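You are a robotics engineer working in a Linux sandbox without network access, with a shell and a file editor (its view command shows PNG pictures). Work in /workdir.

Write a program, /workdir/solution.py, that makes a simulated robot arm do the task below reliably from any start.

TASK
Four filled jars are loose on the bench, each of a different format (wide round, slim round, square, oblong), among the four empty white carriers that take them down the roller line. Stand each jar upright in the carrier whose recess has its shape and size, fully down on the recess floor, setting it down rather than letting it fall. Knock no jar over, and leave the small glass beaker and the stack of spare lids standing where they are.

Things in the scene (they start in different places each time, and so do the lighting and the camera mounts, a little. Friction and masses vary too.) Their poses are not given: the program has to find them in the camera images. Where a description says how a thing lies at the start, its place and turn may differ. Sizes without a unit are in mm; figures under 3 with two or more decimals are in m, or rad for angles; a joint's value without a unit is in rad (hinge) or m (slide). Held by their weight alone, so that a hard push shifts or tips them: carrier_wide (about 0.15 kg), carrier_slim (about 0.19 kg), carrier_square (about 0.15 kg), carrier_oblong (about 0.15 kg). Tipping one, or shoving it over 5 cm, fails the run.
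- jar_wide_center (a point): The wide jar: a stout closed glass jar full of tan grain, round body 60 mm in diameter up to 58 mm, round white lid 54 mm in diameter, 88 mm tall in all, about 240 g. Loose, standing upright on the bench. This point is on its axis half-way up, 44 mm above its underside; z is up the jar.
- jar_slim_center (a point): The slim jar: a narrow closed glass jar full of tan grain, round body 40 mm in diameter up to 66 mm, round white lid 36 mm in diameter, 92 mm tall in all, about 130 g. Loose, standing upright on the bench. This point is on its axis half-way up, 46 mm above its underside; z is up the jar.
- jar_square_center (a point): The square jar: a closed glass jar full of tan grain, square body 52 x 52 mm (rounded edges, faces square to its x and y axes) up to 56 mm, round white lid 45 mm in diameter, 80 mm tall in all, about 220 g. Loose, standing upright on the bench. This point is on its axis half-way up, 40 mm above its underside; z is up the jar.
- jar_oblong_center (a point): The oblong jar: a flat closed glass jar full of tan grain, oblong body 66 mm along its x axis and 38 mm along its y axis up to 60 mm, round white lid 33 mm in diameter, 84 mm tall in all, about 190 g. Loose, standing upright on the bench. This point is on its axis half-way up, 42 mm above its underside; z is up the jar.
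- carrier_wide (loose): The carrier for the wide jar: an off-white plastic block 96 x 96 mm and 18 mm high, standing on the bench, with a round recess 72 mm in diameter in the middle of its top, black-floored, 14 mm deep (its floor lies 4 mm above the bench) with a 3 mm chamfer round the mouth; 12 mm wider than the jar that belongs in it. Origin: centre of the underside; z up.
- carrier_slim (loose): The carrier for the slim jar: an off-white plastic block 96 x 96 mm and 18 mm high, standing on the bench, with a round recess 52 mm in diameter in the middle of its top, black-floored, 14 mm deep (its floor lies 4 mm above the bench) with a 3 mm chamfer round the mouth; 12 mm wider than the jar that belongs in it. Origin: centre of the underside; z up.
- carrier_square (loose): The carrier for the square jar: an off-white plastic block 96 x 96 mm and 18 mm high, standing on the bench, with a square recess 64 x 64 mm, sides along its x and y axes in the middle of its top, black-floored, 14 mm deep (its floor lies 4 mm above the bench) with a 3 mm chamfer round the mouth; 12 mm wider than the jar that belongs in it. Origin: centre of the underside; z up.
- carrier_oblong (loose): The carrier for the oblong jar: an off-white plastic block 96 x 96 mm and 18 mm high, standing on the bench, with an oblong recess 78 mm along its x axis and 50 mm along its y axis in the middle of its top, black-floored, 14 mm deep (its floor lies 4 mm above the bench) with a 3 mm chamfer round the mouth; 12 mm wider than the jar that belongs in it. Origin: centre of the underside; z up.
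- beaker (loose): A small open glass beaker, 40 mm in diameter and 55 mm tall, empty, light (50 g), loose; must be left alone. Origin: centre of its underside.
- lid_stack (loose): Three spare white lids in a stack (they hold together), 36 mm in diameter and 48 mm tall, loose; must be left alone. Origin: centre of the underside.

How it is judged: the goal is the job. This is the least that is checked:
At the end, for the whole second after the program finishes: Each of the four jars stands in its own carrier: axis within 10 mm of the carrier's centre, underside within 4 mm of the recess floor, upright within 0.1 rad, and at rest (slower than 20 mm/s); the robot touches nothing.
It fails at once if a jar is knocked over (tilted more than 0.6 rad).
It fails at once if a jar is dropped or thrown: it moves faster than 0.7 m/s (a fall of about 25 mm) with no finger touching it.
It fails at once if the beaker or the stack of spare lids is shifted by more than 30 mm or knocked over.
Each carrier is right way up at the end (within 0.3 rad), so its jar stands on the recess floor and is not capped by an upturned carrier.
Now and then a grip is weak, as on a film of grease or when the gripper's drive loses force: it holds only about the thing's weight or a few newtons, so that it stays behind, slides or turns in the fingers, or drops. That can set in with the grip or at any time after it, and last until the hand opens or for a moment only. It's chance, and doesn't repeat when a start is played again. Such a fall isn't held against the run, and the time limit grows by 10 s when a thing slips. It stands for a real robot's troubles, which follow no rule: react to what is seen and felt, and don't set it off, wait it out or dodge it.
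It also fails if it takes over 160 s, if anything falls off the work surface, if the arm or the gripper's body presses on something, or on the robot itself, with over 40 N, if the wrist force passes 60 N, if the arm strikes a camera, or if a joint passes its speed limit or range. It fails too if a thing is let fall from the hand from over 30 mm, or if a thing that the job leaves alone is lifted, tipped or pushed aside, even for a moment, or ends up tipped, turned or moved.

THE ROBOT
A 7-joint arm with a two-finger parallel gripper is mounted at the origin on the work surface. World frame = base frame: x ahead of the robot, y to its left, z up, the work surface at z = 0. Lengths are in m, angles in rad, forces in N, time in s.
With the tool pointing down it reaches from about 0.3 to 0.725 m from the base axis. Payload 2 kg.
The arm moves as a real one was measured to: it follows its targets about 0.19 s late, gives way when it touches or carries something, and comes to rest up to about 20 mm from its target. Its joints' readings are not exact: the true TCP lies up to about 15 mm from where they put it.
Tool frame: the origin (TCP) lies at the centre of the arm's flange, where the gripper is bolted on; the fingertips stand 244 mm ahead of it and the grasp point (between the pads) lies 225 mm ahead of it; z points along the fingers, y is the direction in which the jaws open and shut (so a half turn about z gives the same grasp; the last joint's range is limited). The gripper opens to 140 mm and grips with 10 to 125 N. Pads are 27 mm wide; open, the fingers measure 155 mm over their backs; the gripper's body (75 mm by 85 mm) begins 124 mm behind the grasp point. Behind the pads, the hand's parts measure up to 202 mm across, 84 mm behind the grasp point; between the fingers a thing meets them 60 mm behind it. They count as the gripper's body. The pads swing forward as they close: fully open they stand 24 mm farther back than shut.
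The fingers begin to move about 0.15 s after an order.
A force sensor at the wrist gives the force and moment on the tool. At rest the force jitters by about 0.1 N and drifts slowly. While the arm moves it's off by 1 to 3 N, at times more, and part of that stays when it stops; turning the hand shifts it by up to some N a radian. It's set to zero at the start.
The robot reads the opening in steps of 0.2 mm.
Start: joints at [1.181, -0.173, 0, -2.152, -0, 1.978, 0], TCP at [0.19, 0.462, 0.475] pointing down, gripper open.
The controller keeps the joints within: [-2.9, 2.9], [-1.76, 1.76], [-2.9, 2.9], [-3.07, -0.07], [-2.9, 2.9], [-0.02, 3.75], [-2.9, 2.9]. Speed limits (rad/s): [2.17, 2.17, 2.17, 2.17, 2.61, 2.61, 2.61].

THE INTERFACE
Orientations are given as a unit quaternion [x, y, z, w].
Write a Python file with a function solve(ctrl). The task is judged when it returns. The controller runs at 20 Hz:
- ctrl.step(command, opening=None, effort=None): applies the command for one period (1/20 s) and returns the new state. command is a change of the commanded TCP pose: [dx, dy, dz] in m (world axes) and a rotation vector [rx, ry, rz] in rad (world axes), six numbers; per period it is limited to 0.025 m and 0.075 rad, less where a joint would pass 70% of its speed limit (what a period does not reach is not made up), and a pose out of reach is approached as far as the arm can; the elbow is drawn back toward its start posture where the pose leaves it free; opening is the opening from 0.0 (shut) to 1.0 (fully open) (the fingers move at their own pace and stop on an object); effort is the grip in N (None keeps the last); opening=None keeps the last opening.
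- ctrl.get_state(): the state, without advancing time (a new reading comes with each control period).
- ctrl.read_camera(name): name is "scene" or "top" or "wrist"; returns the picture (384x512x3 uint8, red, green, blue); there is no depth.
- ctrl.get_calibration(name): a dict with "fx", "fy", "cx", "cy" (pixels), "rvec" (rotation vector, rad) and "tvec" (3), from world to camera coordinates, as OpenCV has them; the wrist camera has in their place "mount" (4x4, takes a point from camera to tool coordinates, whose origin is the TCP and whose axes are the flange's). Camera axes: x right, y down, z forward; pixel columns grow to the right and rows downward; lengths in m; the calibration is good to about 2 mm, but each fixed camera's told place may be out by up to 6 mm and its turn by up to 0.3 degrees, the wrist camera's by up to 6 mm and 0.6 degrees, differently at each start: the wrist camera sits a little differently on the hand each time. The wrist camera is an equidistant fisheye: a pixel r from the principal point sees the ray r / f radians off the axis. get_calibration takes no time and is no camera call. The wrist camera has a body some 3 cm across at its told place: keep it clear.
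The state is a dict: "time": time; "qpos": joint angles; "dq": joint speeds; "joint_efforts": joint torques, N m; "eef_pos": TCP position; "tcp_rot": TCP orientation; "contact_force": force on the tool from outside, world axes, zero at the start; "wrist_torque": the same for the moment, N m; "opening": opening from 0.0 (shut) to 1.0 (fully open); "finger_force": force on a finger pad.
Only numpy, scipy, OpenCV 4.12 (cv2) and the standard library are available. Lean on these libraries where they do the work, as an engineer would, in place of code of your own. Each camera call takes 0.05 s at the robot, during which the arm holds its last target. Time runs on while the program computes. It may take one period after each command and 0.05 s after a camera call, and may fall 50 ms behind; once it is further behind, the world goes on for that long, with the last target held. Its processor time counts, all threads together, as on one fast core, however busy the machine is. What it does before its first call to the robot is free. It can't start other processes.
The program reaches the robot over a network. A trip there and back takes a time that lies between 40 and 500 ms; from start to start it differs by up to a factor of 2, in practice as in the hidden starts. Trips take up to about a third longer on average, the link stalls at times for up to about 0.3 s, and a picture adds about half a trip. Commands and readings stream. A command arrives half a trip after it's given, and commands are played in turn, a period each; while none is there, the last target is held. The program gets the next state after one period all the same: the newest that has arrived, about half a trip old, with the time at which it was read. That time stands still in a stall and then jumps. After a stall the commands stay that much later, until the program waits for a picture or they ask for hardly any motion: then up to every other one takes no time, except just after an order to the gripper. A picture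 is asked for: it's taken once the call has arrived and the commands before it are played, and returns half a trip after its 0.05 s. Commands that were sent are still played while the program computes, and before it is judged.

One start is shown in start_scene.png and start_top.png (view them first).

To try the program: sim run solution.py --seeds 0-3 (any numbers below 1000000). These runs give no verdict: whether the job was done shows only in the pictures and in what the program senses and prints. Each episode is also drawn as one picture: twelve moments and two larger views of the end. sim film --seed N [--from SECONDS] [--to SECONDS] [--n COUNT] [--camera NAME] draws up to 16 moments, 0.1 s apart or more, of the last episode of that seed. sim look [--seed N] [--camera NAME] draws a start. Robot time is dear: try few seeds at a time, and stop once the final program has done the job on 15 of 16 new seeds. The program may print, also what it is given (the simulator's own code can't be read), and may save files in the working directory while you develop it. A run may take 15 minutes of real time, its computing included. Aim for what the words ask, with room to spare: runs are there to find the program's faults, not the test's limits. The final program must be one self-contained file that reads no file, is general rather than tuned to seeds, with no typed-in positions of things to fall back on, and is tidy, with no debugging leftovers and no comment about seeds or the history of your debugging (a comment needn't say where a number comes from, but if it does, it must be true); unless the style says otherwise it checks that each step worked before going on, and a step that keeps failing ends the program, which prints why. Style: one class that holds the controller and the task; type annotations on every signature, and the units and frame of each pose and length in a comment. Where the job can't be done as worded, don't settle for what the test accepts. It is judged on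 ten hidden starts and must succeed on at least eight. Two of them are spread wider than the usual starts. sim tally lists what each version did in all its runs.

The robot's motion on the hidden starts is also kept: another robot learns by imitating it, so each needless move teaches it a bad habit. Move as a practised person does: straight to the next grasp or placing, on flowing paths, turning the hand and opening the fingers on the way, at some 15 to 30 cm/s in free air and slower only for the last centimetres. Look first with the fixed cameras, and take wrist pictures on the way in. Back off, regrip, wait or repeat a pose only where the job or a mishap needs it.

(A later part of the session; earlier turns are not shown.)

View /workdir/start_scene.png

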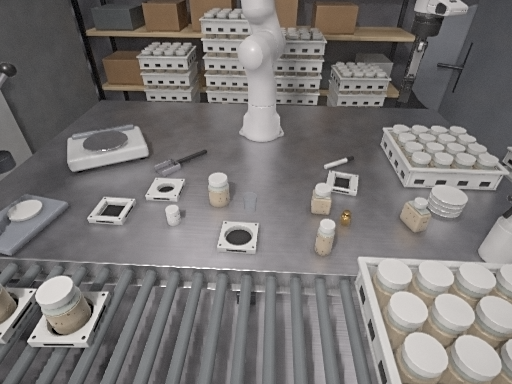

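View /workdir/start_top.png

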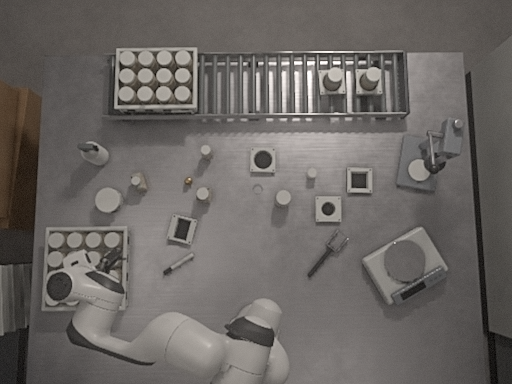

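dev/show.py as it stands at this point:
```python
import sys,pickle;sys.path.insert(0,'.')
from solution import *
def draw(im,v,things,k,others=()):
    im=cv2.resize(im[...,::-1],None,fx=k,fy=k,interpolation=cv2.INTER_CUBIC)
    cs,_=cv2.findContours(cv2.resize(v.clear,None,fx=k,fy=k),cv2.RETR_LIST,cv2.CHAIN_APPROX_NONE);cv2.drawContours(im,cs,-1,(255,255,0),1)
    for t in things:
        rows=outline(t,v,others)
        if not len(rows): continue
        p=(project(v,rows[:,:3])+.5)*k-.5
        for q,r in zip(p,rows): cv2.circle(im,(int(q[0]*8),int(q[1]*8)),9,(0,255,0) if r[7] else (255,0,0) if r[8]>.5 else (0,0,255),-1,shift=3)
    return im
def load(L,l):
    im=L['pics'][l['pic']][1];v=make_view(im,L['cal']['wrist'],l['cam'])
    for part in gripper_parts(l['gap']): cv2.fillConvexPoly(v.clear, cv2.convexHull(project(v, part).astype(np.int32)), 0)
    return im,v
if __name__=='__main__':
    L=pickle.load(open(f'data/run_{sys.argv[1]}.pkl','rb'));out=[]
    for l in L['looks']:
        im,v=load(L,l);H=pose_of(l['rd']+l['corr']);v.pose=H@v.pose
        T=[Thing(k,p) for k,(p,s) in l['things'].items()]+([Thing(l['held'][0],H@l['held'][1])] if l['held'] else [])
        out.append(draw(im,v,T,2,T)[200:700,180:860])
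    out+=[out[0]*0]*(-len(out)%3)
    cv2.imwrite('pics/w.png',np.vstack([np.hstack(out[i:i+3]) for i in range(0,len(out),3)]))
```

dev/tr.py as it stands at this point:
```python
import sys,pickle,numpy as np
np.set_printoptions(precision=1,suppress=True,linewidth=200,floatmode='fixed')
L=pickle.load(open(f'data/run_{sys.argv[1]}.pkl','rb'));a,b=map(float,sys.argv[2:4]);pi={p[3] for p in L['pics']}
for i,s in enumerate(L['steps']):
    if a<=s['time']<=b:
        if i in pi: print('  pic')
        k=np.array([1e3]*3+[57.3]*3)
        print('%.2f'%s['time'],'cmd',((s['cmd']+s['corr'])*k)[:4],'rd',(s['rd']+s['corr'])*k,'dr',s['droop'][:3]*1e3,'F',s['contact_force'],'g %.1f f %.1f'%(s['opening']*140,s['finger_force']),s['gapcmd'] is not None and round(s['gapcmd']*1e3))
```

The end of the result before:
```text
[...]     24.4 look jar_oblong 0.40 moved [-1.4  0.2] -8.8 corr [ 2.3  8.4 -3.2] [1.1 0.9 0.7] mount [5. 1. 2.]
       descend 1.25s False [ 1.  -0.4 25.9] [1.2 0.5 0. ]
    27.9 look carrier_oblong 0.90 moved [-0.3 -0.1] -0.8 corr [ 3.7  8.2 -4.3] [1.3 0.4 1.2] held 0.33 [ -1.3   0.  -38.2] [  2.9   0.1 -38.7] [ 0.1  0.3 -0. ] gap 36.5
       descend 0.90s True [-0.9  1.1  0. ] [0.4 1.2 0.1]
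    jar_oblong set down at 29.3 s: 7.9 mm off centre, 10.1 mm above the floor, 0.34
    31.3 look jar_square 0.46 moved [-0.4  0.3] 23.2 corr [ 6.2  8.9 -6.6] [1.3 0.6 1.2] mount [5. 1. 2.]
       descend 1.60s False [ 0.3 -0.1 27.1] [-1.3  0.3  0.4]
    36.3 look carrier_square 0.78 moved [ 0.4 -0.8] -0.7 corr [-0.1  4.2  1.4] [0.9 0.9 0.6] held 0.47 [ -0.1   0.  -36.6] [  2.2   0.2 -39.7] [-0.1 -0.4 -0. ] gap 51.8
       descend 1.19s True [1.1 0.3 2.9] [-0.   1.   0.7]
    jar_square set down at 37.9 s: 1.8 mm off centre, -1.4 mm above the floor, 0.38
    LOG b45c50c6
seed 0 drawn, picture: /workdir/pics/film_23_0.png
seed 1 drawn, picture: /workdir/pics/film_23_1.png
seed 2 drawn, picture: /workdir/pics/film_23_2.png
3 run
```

```bash
cd /workdir; python3 dev/show.py 2; python3 dev/tr.py 2 12.3 17.6;python3 dev/tr.py 1 23.5 25.2
```

View /workdir/pics/w.png

View /workdir/pics/film_23_2.png

```text
12.33 cmd [676.9  26.2  42.3   8.7] rd [673.3  27.4  42.2   9.8   0.8   0.1] dr [ 2.4 -0.9  3.7] F [-0.1 -0.6 -0.7] g 57.9 f 0.0 40
12.39 cmd [676.9  26.2  42.3   8.7] rd [673.5  27.3  40.1   9.8   0.8   0.2] dr [ 2.4 -0.9  3.7] F [-0.4 -0.6 -0.4] g 57.9 f 0.0 36
12.43 cmd [676.9  26.2  42.3   8.7] rd [673.6  27.3  39.5   9.8   0.8   0.2] dr [ 2.4 -0.9  3.7] F [-0.5 -0.8 -0.4] g 55.6 f 0.0 0
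12.48 cmd [676.9  26.2  42.3   8.7] rd [673.7  27.4  39.3   9.8   0.7   0.3] dr [ 2.4 -0.9  3.7] F [-0.5 -0.8 -0.0] g 51.3 f 0.0 0
12.53 cmd [676.9  26.2  42.3   8.7] rd [674.0  27.6  39.3   9.7   0.7   0.4] dr [ 2.4 -0.9  3.7] F [-0.4 -0.8 -0.3] g 47.0 f 0.0 0
12.59 cmd [676.9  26.2  42.3   8.7] rd [674.3  27.4  39.3   9.7   0.7   0.4] dr [ 2.4 -0.9  3.7] F [-0.4 -0.9  0.1] g 41.5 f 0.0 0
12.64 cmd [676.9  26.2  42.3   8.7] rd [674.7  27.4  39.6   9.7   0.6   0.4] dr [ 2.4 -0.9  3.7] F [-1.7 -1.5  0.6] g 38.1 f 36.0 0
12.68 cmd [676.9  26.2  42.7   8.7] rd [675.0  27.6  40.1   9.7   0.5   0.4] dr [0.0 0.0 3.7] F [-0.4 -0.8  0.1] g 37.8 f 39.5 False
12.73 cmd [676.9  26.2  44.3   8.7] rd [674.8  27.9  39.8   9.7   0.6   0.4] dr [0.0 0.0 3.7] F [-0.1 -0.9 -1.4] g 37.8 f 39.5 False
12.78 cmd [676.9  26.2  48.0   8.7] rd [674.7  27.9  39.7   9.7   0.6   0.4] dr [0.0 0.0 3.7] F [-0.4 -0.7  1.5] g 37.8 f 39.8 False
12.84 cmd [676.9  26.2  54.1   8.7] rd [674.8  27.9  39.6   9.7   0.6   0.4] dr [0.0 0.0 3.7] F [-0.6 -0.6  2.4] g 37.8 f 39.4 False
12.88 cmd [676.9  26.2  62.3   8.7] rd [674.8  27.9  39.6   9.7   0.6   0.4] dr [0.0 0.0 3.7] F [-0.5 -0.8  0.5] g 38.3 f 29.9 False
12.94 cmd [676.9  26.2  71.8   8.7] rd [674.8  27.9  39.5   9.7   0.6   0.4] dr [0.0 0.0 3.7] F [-0.6 -1.0  0.5] g 38.8 f 18.0 False
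12.98 cmd [676.9  26.2  71.8   8.7] rd [674.8  27.8  39.5   9.7   0.6   0.4] dr [0.0 0.0 3.7] F [-0.6 -0.9  0.5] g 38.8 f 17.1 False
13.03 cmd [676.9  26.2  71.8   8.7] rd [674.8  27.8  39.7   9.7   0.6   0.4] dr [0.0 0.0 3.7] F [-0.4 -0.8 -1.4] g 38.8 f 16.9 False
13.09 cmd [676.9  26.2  71.8   8.7] rd [675.2  27.8  40.5   9.7   0.5   0.4] dr [0.0 0.0 3.7] F [-0.7 -0.7 -2.4] g 38.8 f 16.7 False
13.14 cmd [676.9  26.2  71.8   8.7] rd [676.4  27.8  42.7   9.7   0.3   0.4] dr [0.0 0.0 3.7] F [-0.9 -0.6 -2.7] g 38.8 f 16.7 False
13.18 cmd [677.0  26.1  69.3   8.7] rd [677.8  28.0  45.7   9.7   0.1   0.4] dr [ 0.2 -0.5  3.7] F [-0.4 -0.9 -2.6] g 38.8 f 16.7 False
13.24 cmd [676.9  25.9  64.3   8.6] rd [679.7  28.3  50.8   9.7  -0.3   0.4] dr [-0.1 -0.9  3.8] F [-0.2 -0.4 -1.5] g 38.8 f 16.7 False
13.29 cmd [676.7  25.6  58.5   8.5] rd [680.8  28.6  54.9   9.7  -0.5   0.4] dr [-0.9 -1.2  3.9] F [ 0.0  0.1 -0.8] g 38.8 f 16.7 False
13.33 cmd [676.2  25.3  53.6   8.4] rd [681.3  28.7  57.7   9.7  -0.6   0.5] dr [-1.8 -1.6  4.5] F [-0.5 -0.5 -1.0] g 38.8 f 16.7 False
13.38 cmd [675.7  25.0  49.9   8.3] rd [681.6  28.9  60.2   9.7  -0.7   0.5] dr [-2.6 -1.8  6.3] F [-0.7 -0.9 -0.7] g 38.8 f 16.7 False
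13.44 cmd [675.1  24.8  47.3   8.2] rd [681.9  29.0  61.4   9.7  -0.8   0.5] dr [-3.2 -2.1  6.8] F [-0.4 -0.8 -0.1] g 38.8 f 16.7 False
13.48 cmd [674.5  24.5  46.1   8.2] rd [681.7  28.9  61.1   9.6  -0.8   0.5] dr [-3.7 -2.3  6.8] F [-0.5 -0.7 -0.8] g 38.8 f 16.7 False
13.54 cmd [674.0  24.3  44.8   8.1] rd [680.5  28.7  59.5   9.6  -0.6   0.6] dr [-4.0 -2.5  6.8] F [-0.7 -0.3 -0.6] g 38.8 f 16.7 False
13.59 cmd [673.7  24.1  43.6   8.0] rd [678.8  28.4  57.1   9.5  -0.4   0.6] dr [-3.9 -2.6  6.8] F [-0.8 -1.0 -1.1] g 38.8 f 16.7 False
13.63 cmd [673.7  23.9  42.3   8.0] rd [677.0  28.1  54.4   9.4  -0.1   0.6] dr [-3.5 -2.7  6.8] F [ 0.0 -0.6 -0.7] g 38.8 f 16.7 False
13.68 cmd [673.8  23.8  41.1   7.9] rd [674.7  27.6  51.0   9.3   0.2   0.6] dr [-2.8 -2.7  6.7] F [-0.2 -0.5 -1.4] g 38.8 f 16.7 False
13.74 cmd [674.2  23.7  39.8   7.9] rd [672.7  27.1  47.1   9.2   0.5   0.5] dr [-1.8 -2.7  6.6] F [-0.7 -1.0 -2.2] g 38.8 f 16.7 False
13.78 cmd [674.2  23.7  43.5   7.9] rd [671.7  26.7  44.7   9.1   0.7   0.5] dr [-0.8 -2.6  2.0] F [-0.3 -0.7 -1.8] g 38.8 f 16.7 57
13.83 cmd [674.2  23.7  47.2   7.9] rd [670.9  26.4  42.2   9.1   0.8   0.5] dr [-0.8 -2.6  2.0] F [-0.4 -0.8 -1.6] g 38.8 f 16.7 57
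13.88 cmd [674.2  23.7  49.1   7.9] rd [670.4  26.1  40.3   9.0   0.8   0.5] dr [-0.8 -2.6  2.0] F [-0.5 -0.4 -1.6] g 38.8 f 16.7 57
13.93 cmd [674.2  23.7  49.1   7.9] rd [670.3  26.0  39.1   9.0   0.8   0.5] dr [-0.8 -2.6  2.0] F [-0.7 -0.4  0.7] g 38.8 f 17.2 57
13.98 cmd [674.2  23.7  49.5   7.9] rd [670.4  26.0  39.0   8.9   0.8   0.5] dr [-0.8 -2.6  2.0] F [-0.4 -0.4 -0.9] g 38.8 f 17.0 False
14.03 cmd [674.2  23.7  51.0   7.9] rd [670.5  26.0  39.0   8.9   0.8   0.5] dr [-0.8 -2.6  2.0] F [-0.4 -0.6 -0.4] g 41.0 f 0.0 False
14.08 cmd [674.2  23.7  54.7   7.9] rd [670.6  26.0  39.1   8.9   0.8   0.5] dr [-0.8 -2.6  2.0] F [-0.4 -0.4 -0.2] g 52.9 f 0.0 False
14.13 cmd [674.2  23.7  60.8   7.9] rd [670.7  25.8  39.3   8.9   0.8   0.5] dr [-0.8 -2.6  2.0] F [-0.3 -0.4 -0.2] g 56.5 f 0.0 False
14.19 cmd [674.2  23.7  69.0   7.9] rd [670.9  25.8  39.8   8.9   0.7   0.5] dr [-0.8 -2.6  2.0] F [-0.4 -0.4  0.0] g 56.8 f 0.0 False
14.24 cmd [674.2  23.7  78.4   7.9] rd [671.1  25.8  40.3   8.9   0.7   0.5] dr [-0.8 -2.6  2.0] F [-0.4 -0.4 -0.3] g 56.8 f 0.0 False
14.29 cmd [674.2  23.7  88.2   7.9] rd [671.5  25.8  41.1   8.9   0.6   0.5] dr [-0.8 -2.6  2.0] F [-0.5 -0.4 -1.0] g 56.8 f 0.0 False
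14.33 cmd [674.2  23.7  97.9   7.9] rd [672.0  25.8  42.2   8.9   0.5   0.5] dr [-0.8 -2.6  2.0] F [-0.5  0.0 -0.9] g 56.8 f 0.0 False
14.38 cmd [674.2  23.7 107.7   7.9] rd [673.4  25.8  44.6   8.9   0.3   0.5] dr [-0.8 -2.6  2.0] F [-0.6 -0.6 -1.5] g 56.8 f 0.0 False
14.43 cmd [674.2  23.7 117.1   7.9] rd [675.4  25.9  48.4   8.9  -0.0   0.5] dr [-0.8 -2.6  2.0] F [-0.7 -0.9 -1.8] g 56.8 f 0.0 False
14.48 cmd [674.2  23.7 125.3   7.9] rd [677.0  26.0  54.0   8.9  -0.3   0.5] dr [-0.8 -2.6  2.0] F [-0.7 -0.9 -1.2] g 56.8 f 0.0 False
14.53 cmd [674.2  23.7 131.4   7.9] rd [678.1  26.2  61.2   8.9  -0.4   0.5] dr [-0.8 -2.6  2.0] F [-1.2 -0.7 -2.3] g 56.8 f 0.0 False
14.58 cmd [674.2  23.7 135.1   7.9] rd [679.0  26.5  70.1   8.9  -0.5   0.5] dr [-0.8 -2.6  2.0] F [-0.9  0.3 -1.2] g 56.8 f 0.0 False
14.63 cmd [674.2  23.7 136.6   7.9] rd [679.6  26.7  80.2   8.9  -0.6   0.6] dr [-0.8 -2.6  2.0] F [-0.7 -0.2 -0.4] g 56.8 f 0.0 False
14.69 cmd [674.2  23.7 137.0   7.9] rd [680.1  27.0  92.8   9.0  -0.7   0.6] dr [-0.8 -2.6  2.0] F [-0.1 -0.5 -0.1] g 56.8 f 0.0 False
14.74 cmd [674.2  23.7 137.0   7.9] rd [680.3  27.2 103.6   9.0  -0.8   0.7] dr [-0.8 -2.6  2.0] F [-0.5 -0.4  0.8] g 56.8 f 0.0 58
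14.79 cmd [674.2  23.7 137.0   7.9] rd [680.4  27.4 113.5   9.0  -0.9   0.7] dr [-0.8 -2.6  2.0] F [-1.0 -0.7  1.0] g 56.8 f 0.0 58
14.84 cmd [674.2  23.7 137.0   7.9] rd [680.4  27.4 122.0   9.0  -1.0   0.7] dr [-0.8 -2.6  2.0] F [-0.5 -0.5  1.0] g 56.8 f 0.0 58
  pic
15.43 cmd [674.5  26.2 136.8   7.8] rd [678.7  29.6 133.4   8.9  -0.8   0.8] dr [0.0 0.0 2.0] F [-0.8 -0.3  0.0] g 57.9 f 0.0 58
15.49 cmd [674.4  26.2 138.0   7.7] rd [678.7  29.6 133.4   8.9  -0.8   0.8] dr [0.0 0.0 2.0] F [-0.8 -0.3  0.2] g 57.9 f 0.0 58
15.54 cmd [674.2  26.3 140.0   7.3] rd [678.7  29.6 133.4   8.9  -0.8   0.8] dr [0.0 0.0 2.0] F [-0.9 -0.2 -0.0] g 57.9 f 0.0 58
15.59 cmd [673.9  26.5 142.4   6.6] rd [678.6  29.6 133.4   8.9  -0.8   0.8] dr [0.0 0.0 2.0] F [-0.8 -0.2  0.1] g 57.9 f 0.0 58
15.63 cmd [673.3  26.9 144.5   5.7] rd [678.7  29.6 133.4   8.9  -0.8   0.8] dr [0.0 0.0 2.0] F [-0.9 -0.1  0.1] g 57.9 f 0.0 58
15.68 cmd [672.7  27.2 145.6   4.5] rd [678.6  29.6 133.4   8.8  -0.8   0.8] dr [0.0 0.0 2.0] F [-0.6 -0.3  0.0] g 57.9 f 0.0 58
15.74 cmd [672.0  27.6 145.9   3.2] rd [678.5  29.7 133.4   8.7  -0.8   0.8] dr [0.0 0.0 2.0] F [-0.7 -0.2  0.1] g 57.9 f 0.0 58
15.79 cmd [671.3  28.0 145.4   2.0] rd [678.4  29.7 133.3   8.5  -0.7   0.8] dr [0.0 0.0 2.0] F [-0.9 -0.2  0.1] g 57.9 f 0.0 58
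15.83 cmd [670.8  28.3 144.2   1.0] rd [678.2  29.7 133.4   8.2  -0.7   0.8] dr [0.0 0.0 2.0] F [-0.8 -0.1 -0.1] g 57.9 f 0.0 58
15.88 cmd [670.4  28.6 142.3   0.3] rd [678.1  29.8 133.6   7.5  -0.7   0.8] dr [0.0 0.0 2.0] F [-0.5 -0.0 -0.0] g 57.9 f 0.0 58
15.94 cmd [670.2  28.7 140.0  -0.0] rd [678.2  29.9 134.2   6.6  -0.7   0.8] dr [0.0 0.0 2.0] F [-0.2 -0.1  0.2] g 57.9 f 0.0 58
15.99 cmd [670.2  28.7 137.7  -0.2] rd [678.1  30.0 134.8   5.5  -0.7   0.8] dr [0.0 0.0 2.0] F [-0.7 -0.8  0.3] g 57.9 f 0.0 58
16.03 cmd [670.1  28.7 135.8  -0.2] rd [678.2  30.2 135.3   4.7  -0.7   0.8] dr [0.0 0.0 2.0] F [-0.8 -0.8  0.5] g 57.9 f 0.0 58
16.08 cmd [670.1  28.7 134.6  -0.2] rd [678.3  30.3 135.7   3.7  -0.8   0.8] dr [0.0 0.0 2.0] F [-0.8 -0.3  0.4] g 57.9 f 0.0 58
16.13 cmd [670.1  28.7 134.1  -0.2] rd [678.3  30.4 135.7   2.8  -0.8   0.8] dr [0.0 0.0 2.0] F [-0.8 -0.5 -0.3] g 57.9 f 0.0 58
16.18 cmd [670.1  28.7 134.0  -0.2] rd [678.2  30.5 135.6   2.1  -0.8   0.8] dr [0.0 0.0 2.0] F [-0.4 -0.6  0.1] g 57.9 f 0.0 58
  pic
16.58 cmd [669.4  28.2 132.0  -0.2] rd [674.1  30.4 132.1   0.9  -0.5   0.9] dr [-1.5 -0.6  1.9] F [-0.4 -0.4  0.0] g 57.9 f 0.0 False
16.62 cmd [668.9  28.1 127.0  -0.3] rd [674.1  30.4 132.1   0.9  -0.5   0.9] dr [-2.3 -1.1  2.0] F [-0.5 -0.3 -0.1] g 57.9 f 0.0 False
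16.68 cmd [668.3  27.9 120.4  -0.4] rd [674.1  30.4 132.1   0.9  -0.5   0.9] dr [-2.9 -1.5  2.1] F [-0.5 -0.5  0.1] g 57.9 f 0.0 False
16.73 cmd [667.8  27.7 114.6  -0.5] rd [674.1  30.4 132.1   0.9  -0.5   0.9] dr [-3.3 -1.7  2.2] F [-0.3 -0.5  0.0] g 57.9 f 0.0 False
16.77 cmd [667.3  27.5 109.7  -0.6] rd [674.0  30.4 132.0   0.9  -0.4   0.9] dr [-3.6 -1.9  2.1] F [-0.4 -0.5  0.1] g 57.9 f 0.0 False
16.82 cmd [666.9  27.4 102.2  -0.7] rd [673.6  30.4 131.6   0.8  -0.4   0.9] dr [-3.9 -2.0  1.9] F [-0.6 -0.6  0.8] g 57.9 f 0.0 False
16.88 cmd [666.6  27.2  94.7  -0.8] rd [672.3  30.3 130.3   0.8  -0.2   0.9] dr [-4.0 -2.0  1.9] F [-0.4 -0.8  1.2] g 57.9 f 0.0 False
16.93 cmd [666.5  27.1  87.2  -0.9] rd [670.4  30.2 127.8   0.7  -0.0   0.9] dr [-3.7 -2.0  1.9] F [-0.9 -0.8  1.6] g 57.9 f 0.0 False
16.98 cmd [666.5  27.1  79.7  -0.9] rd [668.5  30.0 123.5   0.5   0.2   0.8] dr [-3.1 -2.1  1.8] F [-0.5 -0.6  0.0] g 57.9 f 0.0 False
17.03 cmd [666.8  27.0  72.2  -1.0] rd [667.3  29.9 118.7   0.4   0.3   0.8] dr [-2.4 -2.1  1.8] F [-0.1 -0.9  0.3] g 57.9 f 0.0 False
17.08 cmd [667.2  26.9  65.2  -1.0] rd [666.4  29.7 112.9   0.3   0.3   0.8] dr [-1.7 -2.1  1.8] F [-0.6  0.4  1.1] g 57.9 f 0.0 False
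17.13 cmd [667.7  26.9  59.0  -1.0] rd [665.8  29.5 106.2   0.2   0.4   0.8] dr [-1.0 -2.2  1.8] F [-1.0 -0.5  0.1] g 57.9 f 0.0 False
17.18 cmd [668.2  26.9  53.6  -1.1] rd [665.2  29.3  98.7   0.2   0.4   0.7] dr [-0.4 -2.2  1.7] F [-1.5 -0.9  0.3] g 57.9 f 0.0 False
17.23 cmd [668.8  26.8  49.1  -1.1] rd [664.7  29.1  90.8   0.1   0.5   0.7] dr [ 0.1 -2.2  1.7] F [-0.4  0.1  0.1] g 57.9 f 0.0 False
17.27 cmd [669.3  26.8  45.3  -1.1] rd [664.5  29.0  84.0   0.0   0.5   0.6] dr [ 0.6 -2.1  1.7] F [-0.4 -0.3  0.4] g 57.9 f 0.0 False
17.32 cmd [669.8  26.8  42.5  -1.1] rd [664.3  28.9  75.9  -0.0   0.6   0.6] dr [ 1.1 -2.1  1.7] F [-0.8  0.1  0.3] g 57.9 f 0.0 False
17.38 cmd [670.3  26.9  41.1  -1.1] rd [664.2  28.8  68.2  -0.0   0.6   0.6] dr [ 1.5 -2.0  1.7] F [-0.8  0.3 -0.2] g 57.9 f 0.0 False
17.43 cmd [670.7  26.9  40.4  -1.1] rd [664.3  28.7  61.0  -0.1   0.7   0.5] dr [ 2.0 -2.0  1.7] F [-0.6 -0.3 -0.9] g 57.9 f 0.0 False
17.48 cmd [670.7  26.9  40.4  -1.1] rd [664.5  28.7  54.7  -0.1   0.7   0.5] dr [ 2.4 -1.9  1.6] F [-0.6 -1.2 -1.3] g 57.9 f 0.0 54
17.53 cmd [670.7  26.9  40.4  -1.1] rd [664.9  28.7  48.4  -0.1   0.7   0.4] dr [ 2.4 -1.9  1.6] F [-0.4 -0.1 -0.4] g 57.9 f 0.0 49
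17.57 cmd [670.7  26.9  40.4  -1.1] rd [665.3  28.7  44.7  -0.1   0.7   0.4] dr [ 2.4 -1.9  1.6] F [-0.2 -0.4 -0.7] g 57.9 f 0.0 45
23.51 cmd [ 687.2 -148.5  103.2  -10.1] rd [ 670.5 -123.6  140.9  -11.9   -0.6   -1.1] dr [0.0 0.0 3.2] F [-1.2 -1.1 -1.0] g 50.2 f 40.8 False
23.56 cmd [ 687.2 -148.7   99.8  -10.1] rd [ 672.3 -133.2  134.6  -11.7   -0.4   -1.0] dr [0.0 0.0 3.2] F [-2.1 -0.8 -1.0] g 50.2 f 40.8 False
23.61 cmd [ 687.2 -148.7   97.9  -10.1] rd [ 672.9 -141.0  127.0  -11.6   -0.1   -1.0] dr [0.0 0.0 3.2] F [-1.8 -1.4 -0.8] g 50.2 f 40.8 False
23.66 cmd [ 687.2 -148.7   97.1  -10.1] rd [ 672.7 -146.8  118.5  -11.4    0.4   -0.9] dr [0.0 0.0 3.2] F [-2.6 -1.6 -1.7] g 50.2 f 40.8 False
23.71 cmd [ 687.2 -148.7   96.9  -10.1] rd [ 672.6 -150.8  109.8  -11.4    0.7   -0.9] dr [0.0 0.0 3.2] F [-2.0 -1.3 -2.4] g 50.2 f 40.8 False
  pic
24.04 cmd [ 692.4 -146.7   94.2   -9.9] rd [ 681.1 -147.4   84.7  -10.9    1.0    0.1] dr [3.9 1.0 3.9] F [-2.5  0.9 -2.5] g 50.2 f 40.8 False
24.09 cmd [ 693.0 -147.0   89.2   -9.8] rd [ 682.2 -147.1   85.6  -10.8    0.9    0.1] dr [6.1 1.0 5.5] F [-2.5  0.5 -2.3] g 50.2 f 40.8 False
24.14 cmd [ 693.9 -147.2   83.9   -9.7] rd [ 683.2 -147.2   86.7  -10.8    0.8    0.1] dr [7.4 1.0 6.6] F [-2.5  0.7 -2.0] g 50.2 f 40.8 False
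24.19 cmd [ 694.6 -147.3   79.5   -9.6] rd [ 684.0 -147.3   87.5  -10.8    0.7    0.1] dr [7.9 1.0 7.1] F [-2.2  0.2 -1.3] g 50.2 f 40.8 False
24.24 cmd [ 695.2 -147.4   76.0   -9.5] rd [ 684.4 -147.4   87.8  -10.8    0.6    0.1] dr [8.1 1.0 7.4] F [-2.3  0.3 -1.4] g 50.2 f 40.8 False
24.29 cmd [ 695.6 -147.5   73.6   -9.4] rd [ 684.7 -147.4   87.6  -10.8    0.6    0.1] dr [8.1 0.9 7.4] F [-2.5  0.2 -1.4] g 50.2 f 40.8 False
24.34 cmd [ 695.8 -147.6   72.4   -9.3] rd [ 685.5 -147.3   86.7  -10.8    0.5    0.1] dr [8.0 0.9 7.3] F [-2.3 -0.2 -1.1] g 50.2 f 40.8 False
24.39 cmd [ 695.9 -147.7   68.7   -9.2] rd [ 686.6 -147.1   84.8  -10.7    0.4    0.0] dr [7.8 0.7 7.3] F [-2.6  0.2 -1.5] g 50.2 f 40.8 False
24.44 cmd [ 695.9 -147.8   63.6   -9.2] rd [ 687.7 -146.8   81.8  -10.7    0.3    0.0] dr [7.5 0.5 7.3] F [-2.2  0.2 -1.4] g 50.2 f 40.8 False
24.49 cmd [ 695.9 -148.0   59.2   -9.1] rd [ 688.7 -146.4   78.2  -10.6    0.3    0.0] dr [7.2 0.3 7.2] F [-1.4  0.6 -2.1] g 50.2 f 40.8 False
24.54 cmd [ 695.7 -148.2   55.7   -9.1] rd [ 689.4 -146.1   74.2  -10.6    0.3    0.0] dr [ 7.0 -0.1  7.2] F [-1.7  0.0 -2.5] g 50.2 f 40.8 False
24.59 cmd [ 695.5 -148.5   53.3   -9.0] rd [ 690.0 -145.7   70.3  -10.5    0.3    0.0] dr [ 6.7 -0.5  7.1] F [-2.2  0.2 -2.3] g 50.2 f 40.8 False
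24.64 cmd [ 695.3 -148.8   52.1   -8.9] rd [ 690.6 -145.5   66.5  -10.5    0.3   -0.0] dr [ 6.4 -0.9  7.0] F [-1.9  0.5 -2.2] g 50.2 f 40.8 False
24.69 cmd [ 695.1 -149.2   50.8   -8.9] rd [ 691.3 -145.4   62.6  -10.4    0.2   -0.0] dr [ 6.1 -1.3  7.0] F [-2.0  0.8 -2.0] g 50.2 f 40.8 False
24.74 cmd [ 694.8 -149.5   49.6   -8.8] rd [ 691.7 -145.3   58.5  -10.4    0.2   -0.0] dr [ 5.6 -1.6  7.0] F [-1.6  0.6 -2.2] g 50.2 f 40.8 False
24.79 cmd [ 694.4 -149.8   48.3   -8.8] rd [ 691.9 -145.4   54.6  -10.3    0.2   -0.0] dr [ 5.2 -1.9  7.0] F [-1.8  0.4 -2.4] g 50.2 f 40.8 False
24.84 cmd [ 694.1 -150.1   47.1   -8.7] rd [ 691.9 -145.5   51.0  -10.3    0.2   -0.0] dr [ 4.8 -2.1  6.9] F [-2.2  0.3 -2.3] g 50.2 f 40.8 False
24.89 cmd [ 693.7 -150.4   45.8   -8.7] rd [ 691.8 -145.6   48.0  -10.2    0.3   -0.0] dr [ 4.5 -2.4  6.9] F [-1.9  0.3 -2.5] g 50.2 f 40.8 False
24.94 cmd [ 693.4 -150.6   44.6   -8.7] rd [ 691.7 -145.8   45.7  -10.2    0.3    0.0] dr [ 4.2 -2.6  6.8] F [-1.8  0.6 -2.8] g 50.2 f 40.8 False
24.99 cmd [ 693.1 -150.9   43.3   -8.7] rd [ 692.1 -146.0   45.1  -10.2    0.2    0.0] dr [ 4.0 -2.7  6.8] F [-5.7  1.7  1.7] g 50.2 f 41.2 False
25.04 cmd [ 693.1 -150.9   44.8   -8.7] rd [ 692.2 -146.1   45.1  -10.1    0.2    0.1] dr [ 4.0 -2.7  2.0] F [-2.8  1.4  2.8] g 50.2 f 41.3 68
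25.09 cmd [ 693.1 -150.9   46.3   -8.7] rd [ 692.2 -146.1   45.0  -10.1    0.2    0.1] dr [ 4.0 -2.7  2.0] F [-2.6  1.3  3.4] g 50.2 f 41.3 68
25.14 cmd [ 693.1 -150.9   47.1   -8.7] rd [ 692.2 -146.1   45.0  -10.1    0.2    0.1] dr [ 4.0 -2.7  2.0] F [-2.8  1.4  4.0] g 50.2 f 41.4 68
25.19 cmd [ 693.1 -150.9   47.1   -8.7] rd [ 692.2 -146.2   45.0  -10.1    0.2    0.2] dr [ 4.0 -2.7  2.0] F [-2.9  1.5  4.6] g 50.2 f 41.4 68
```

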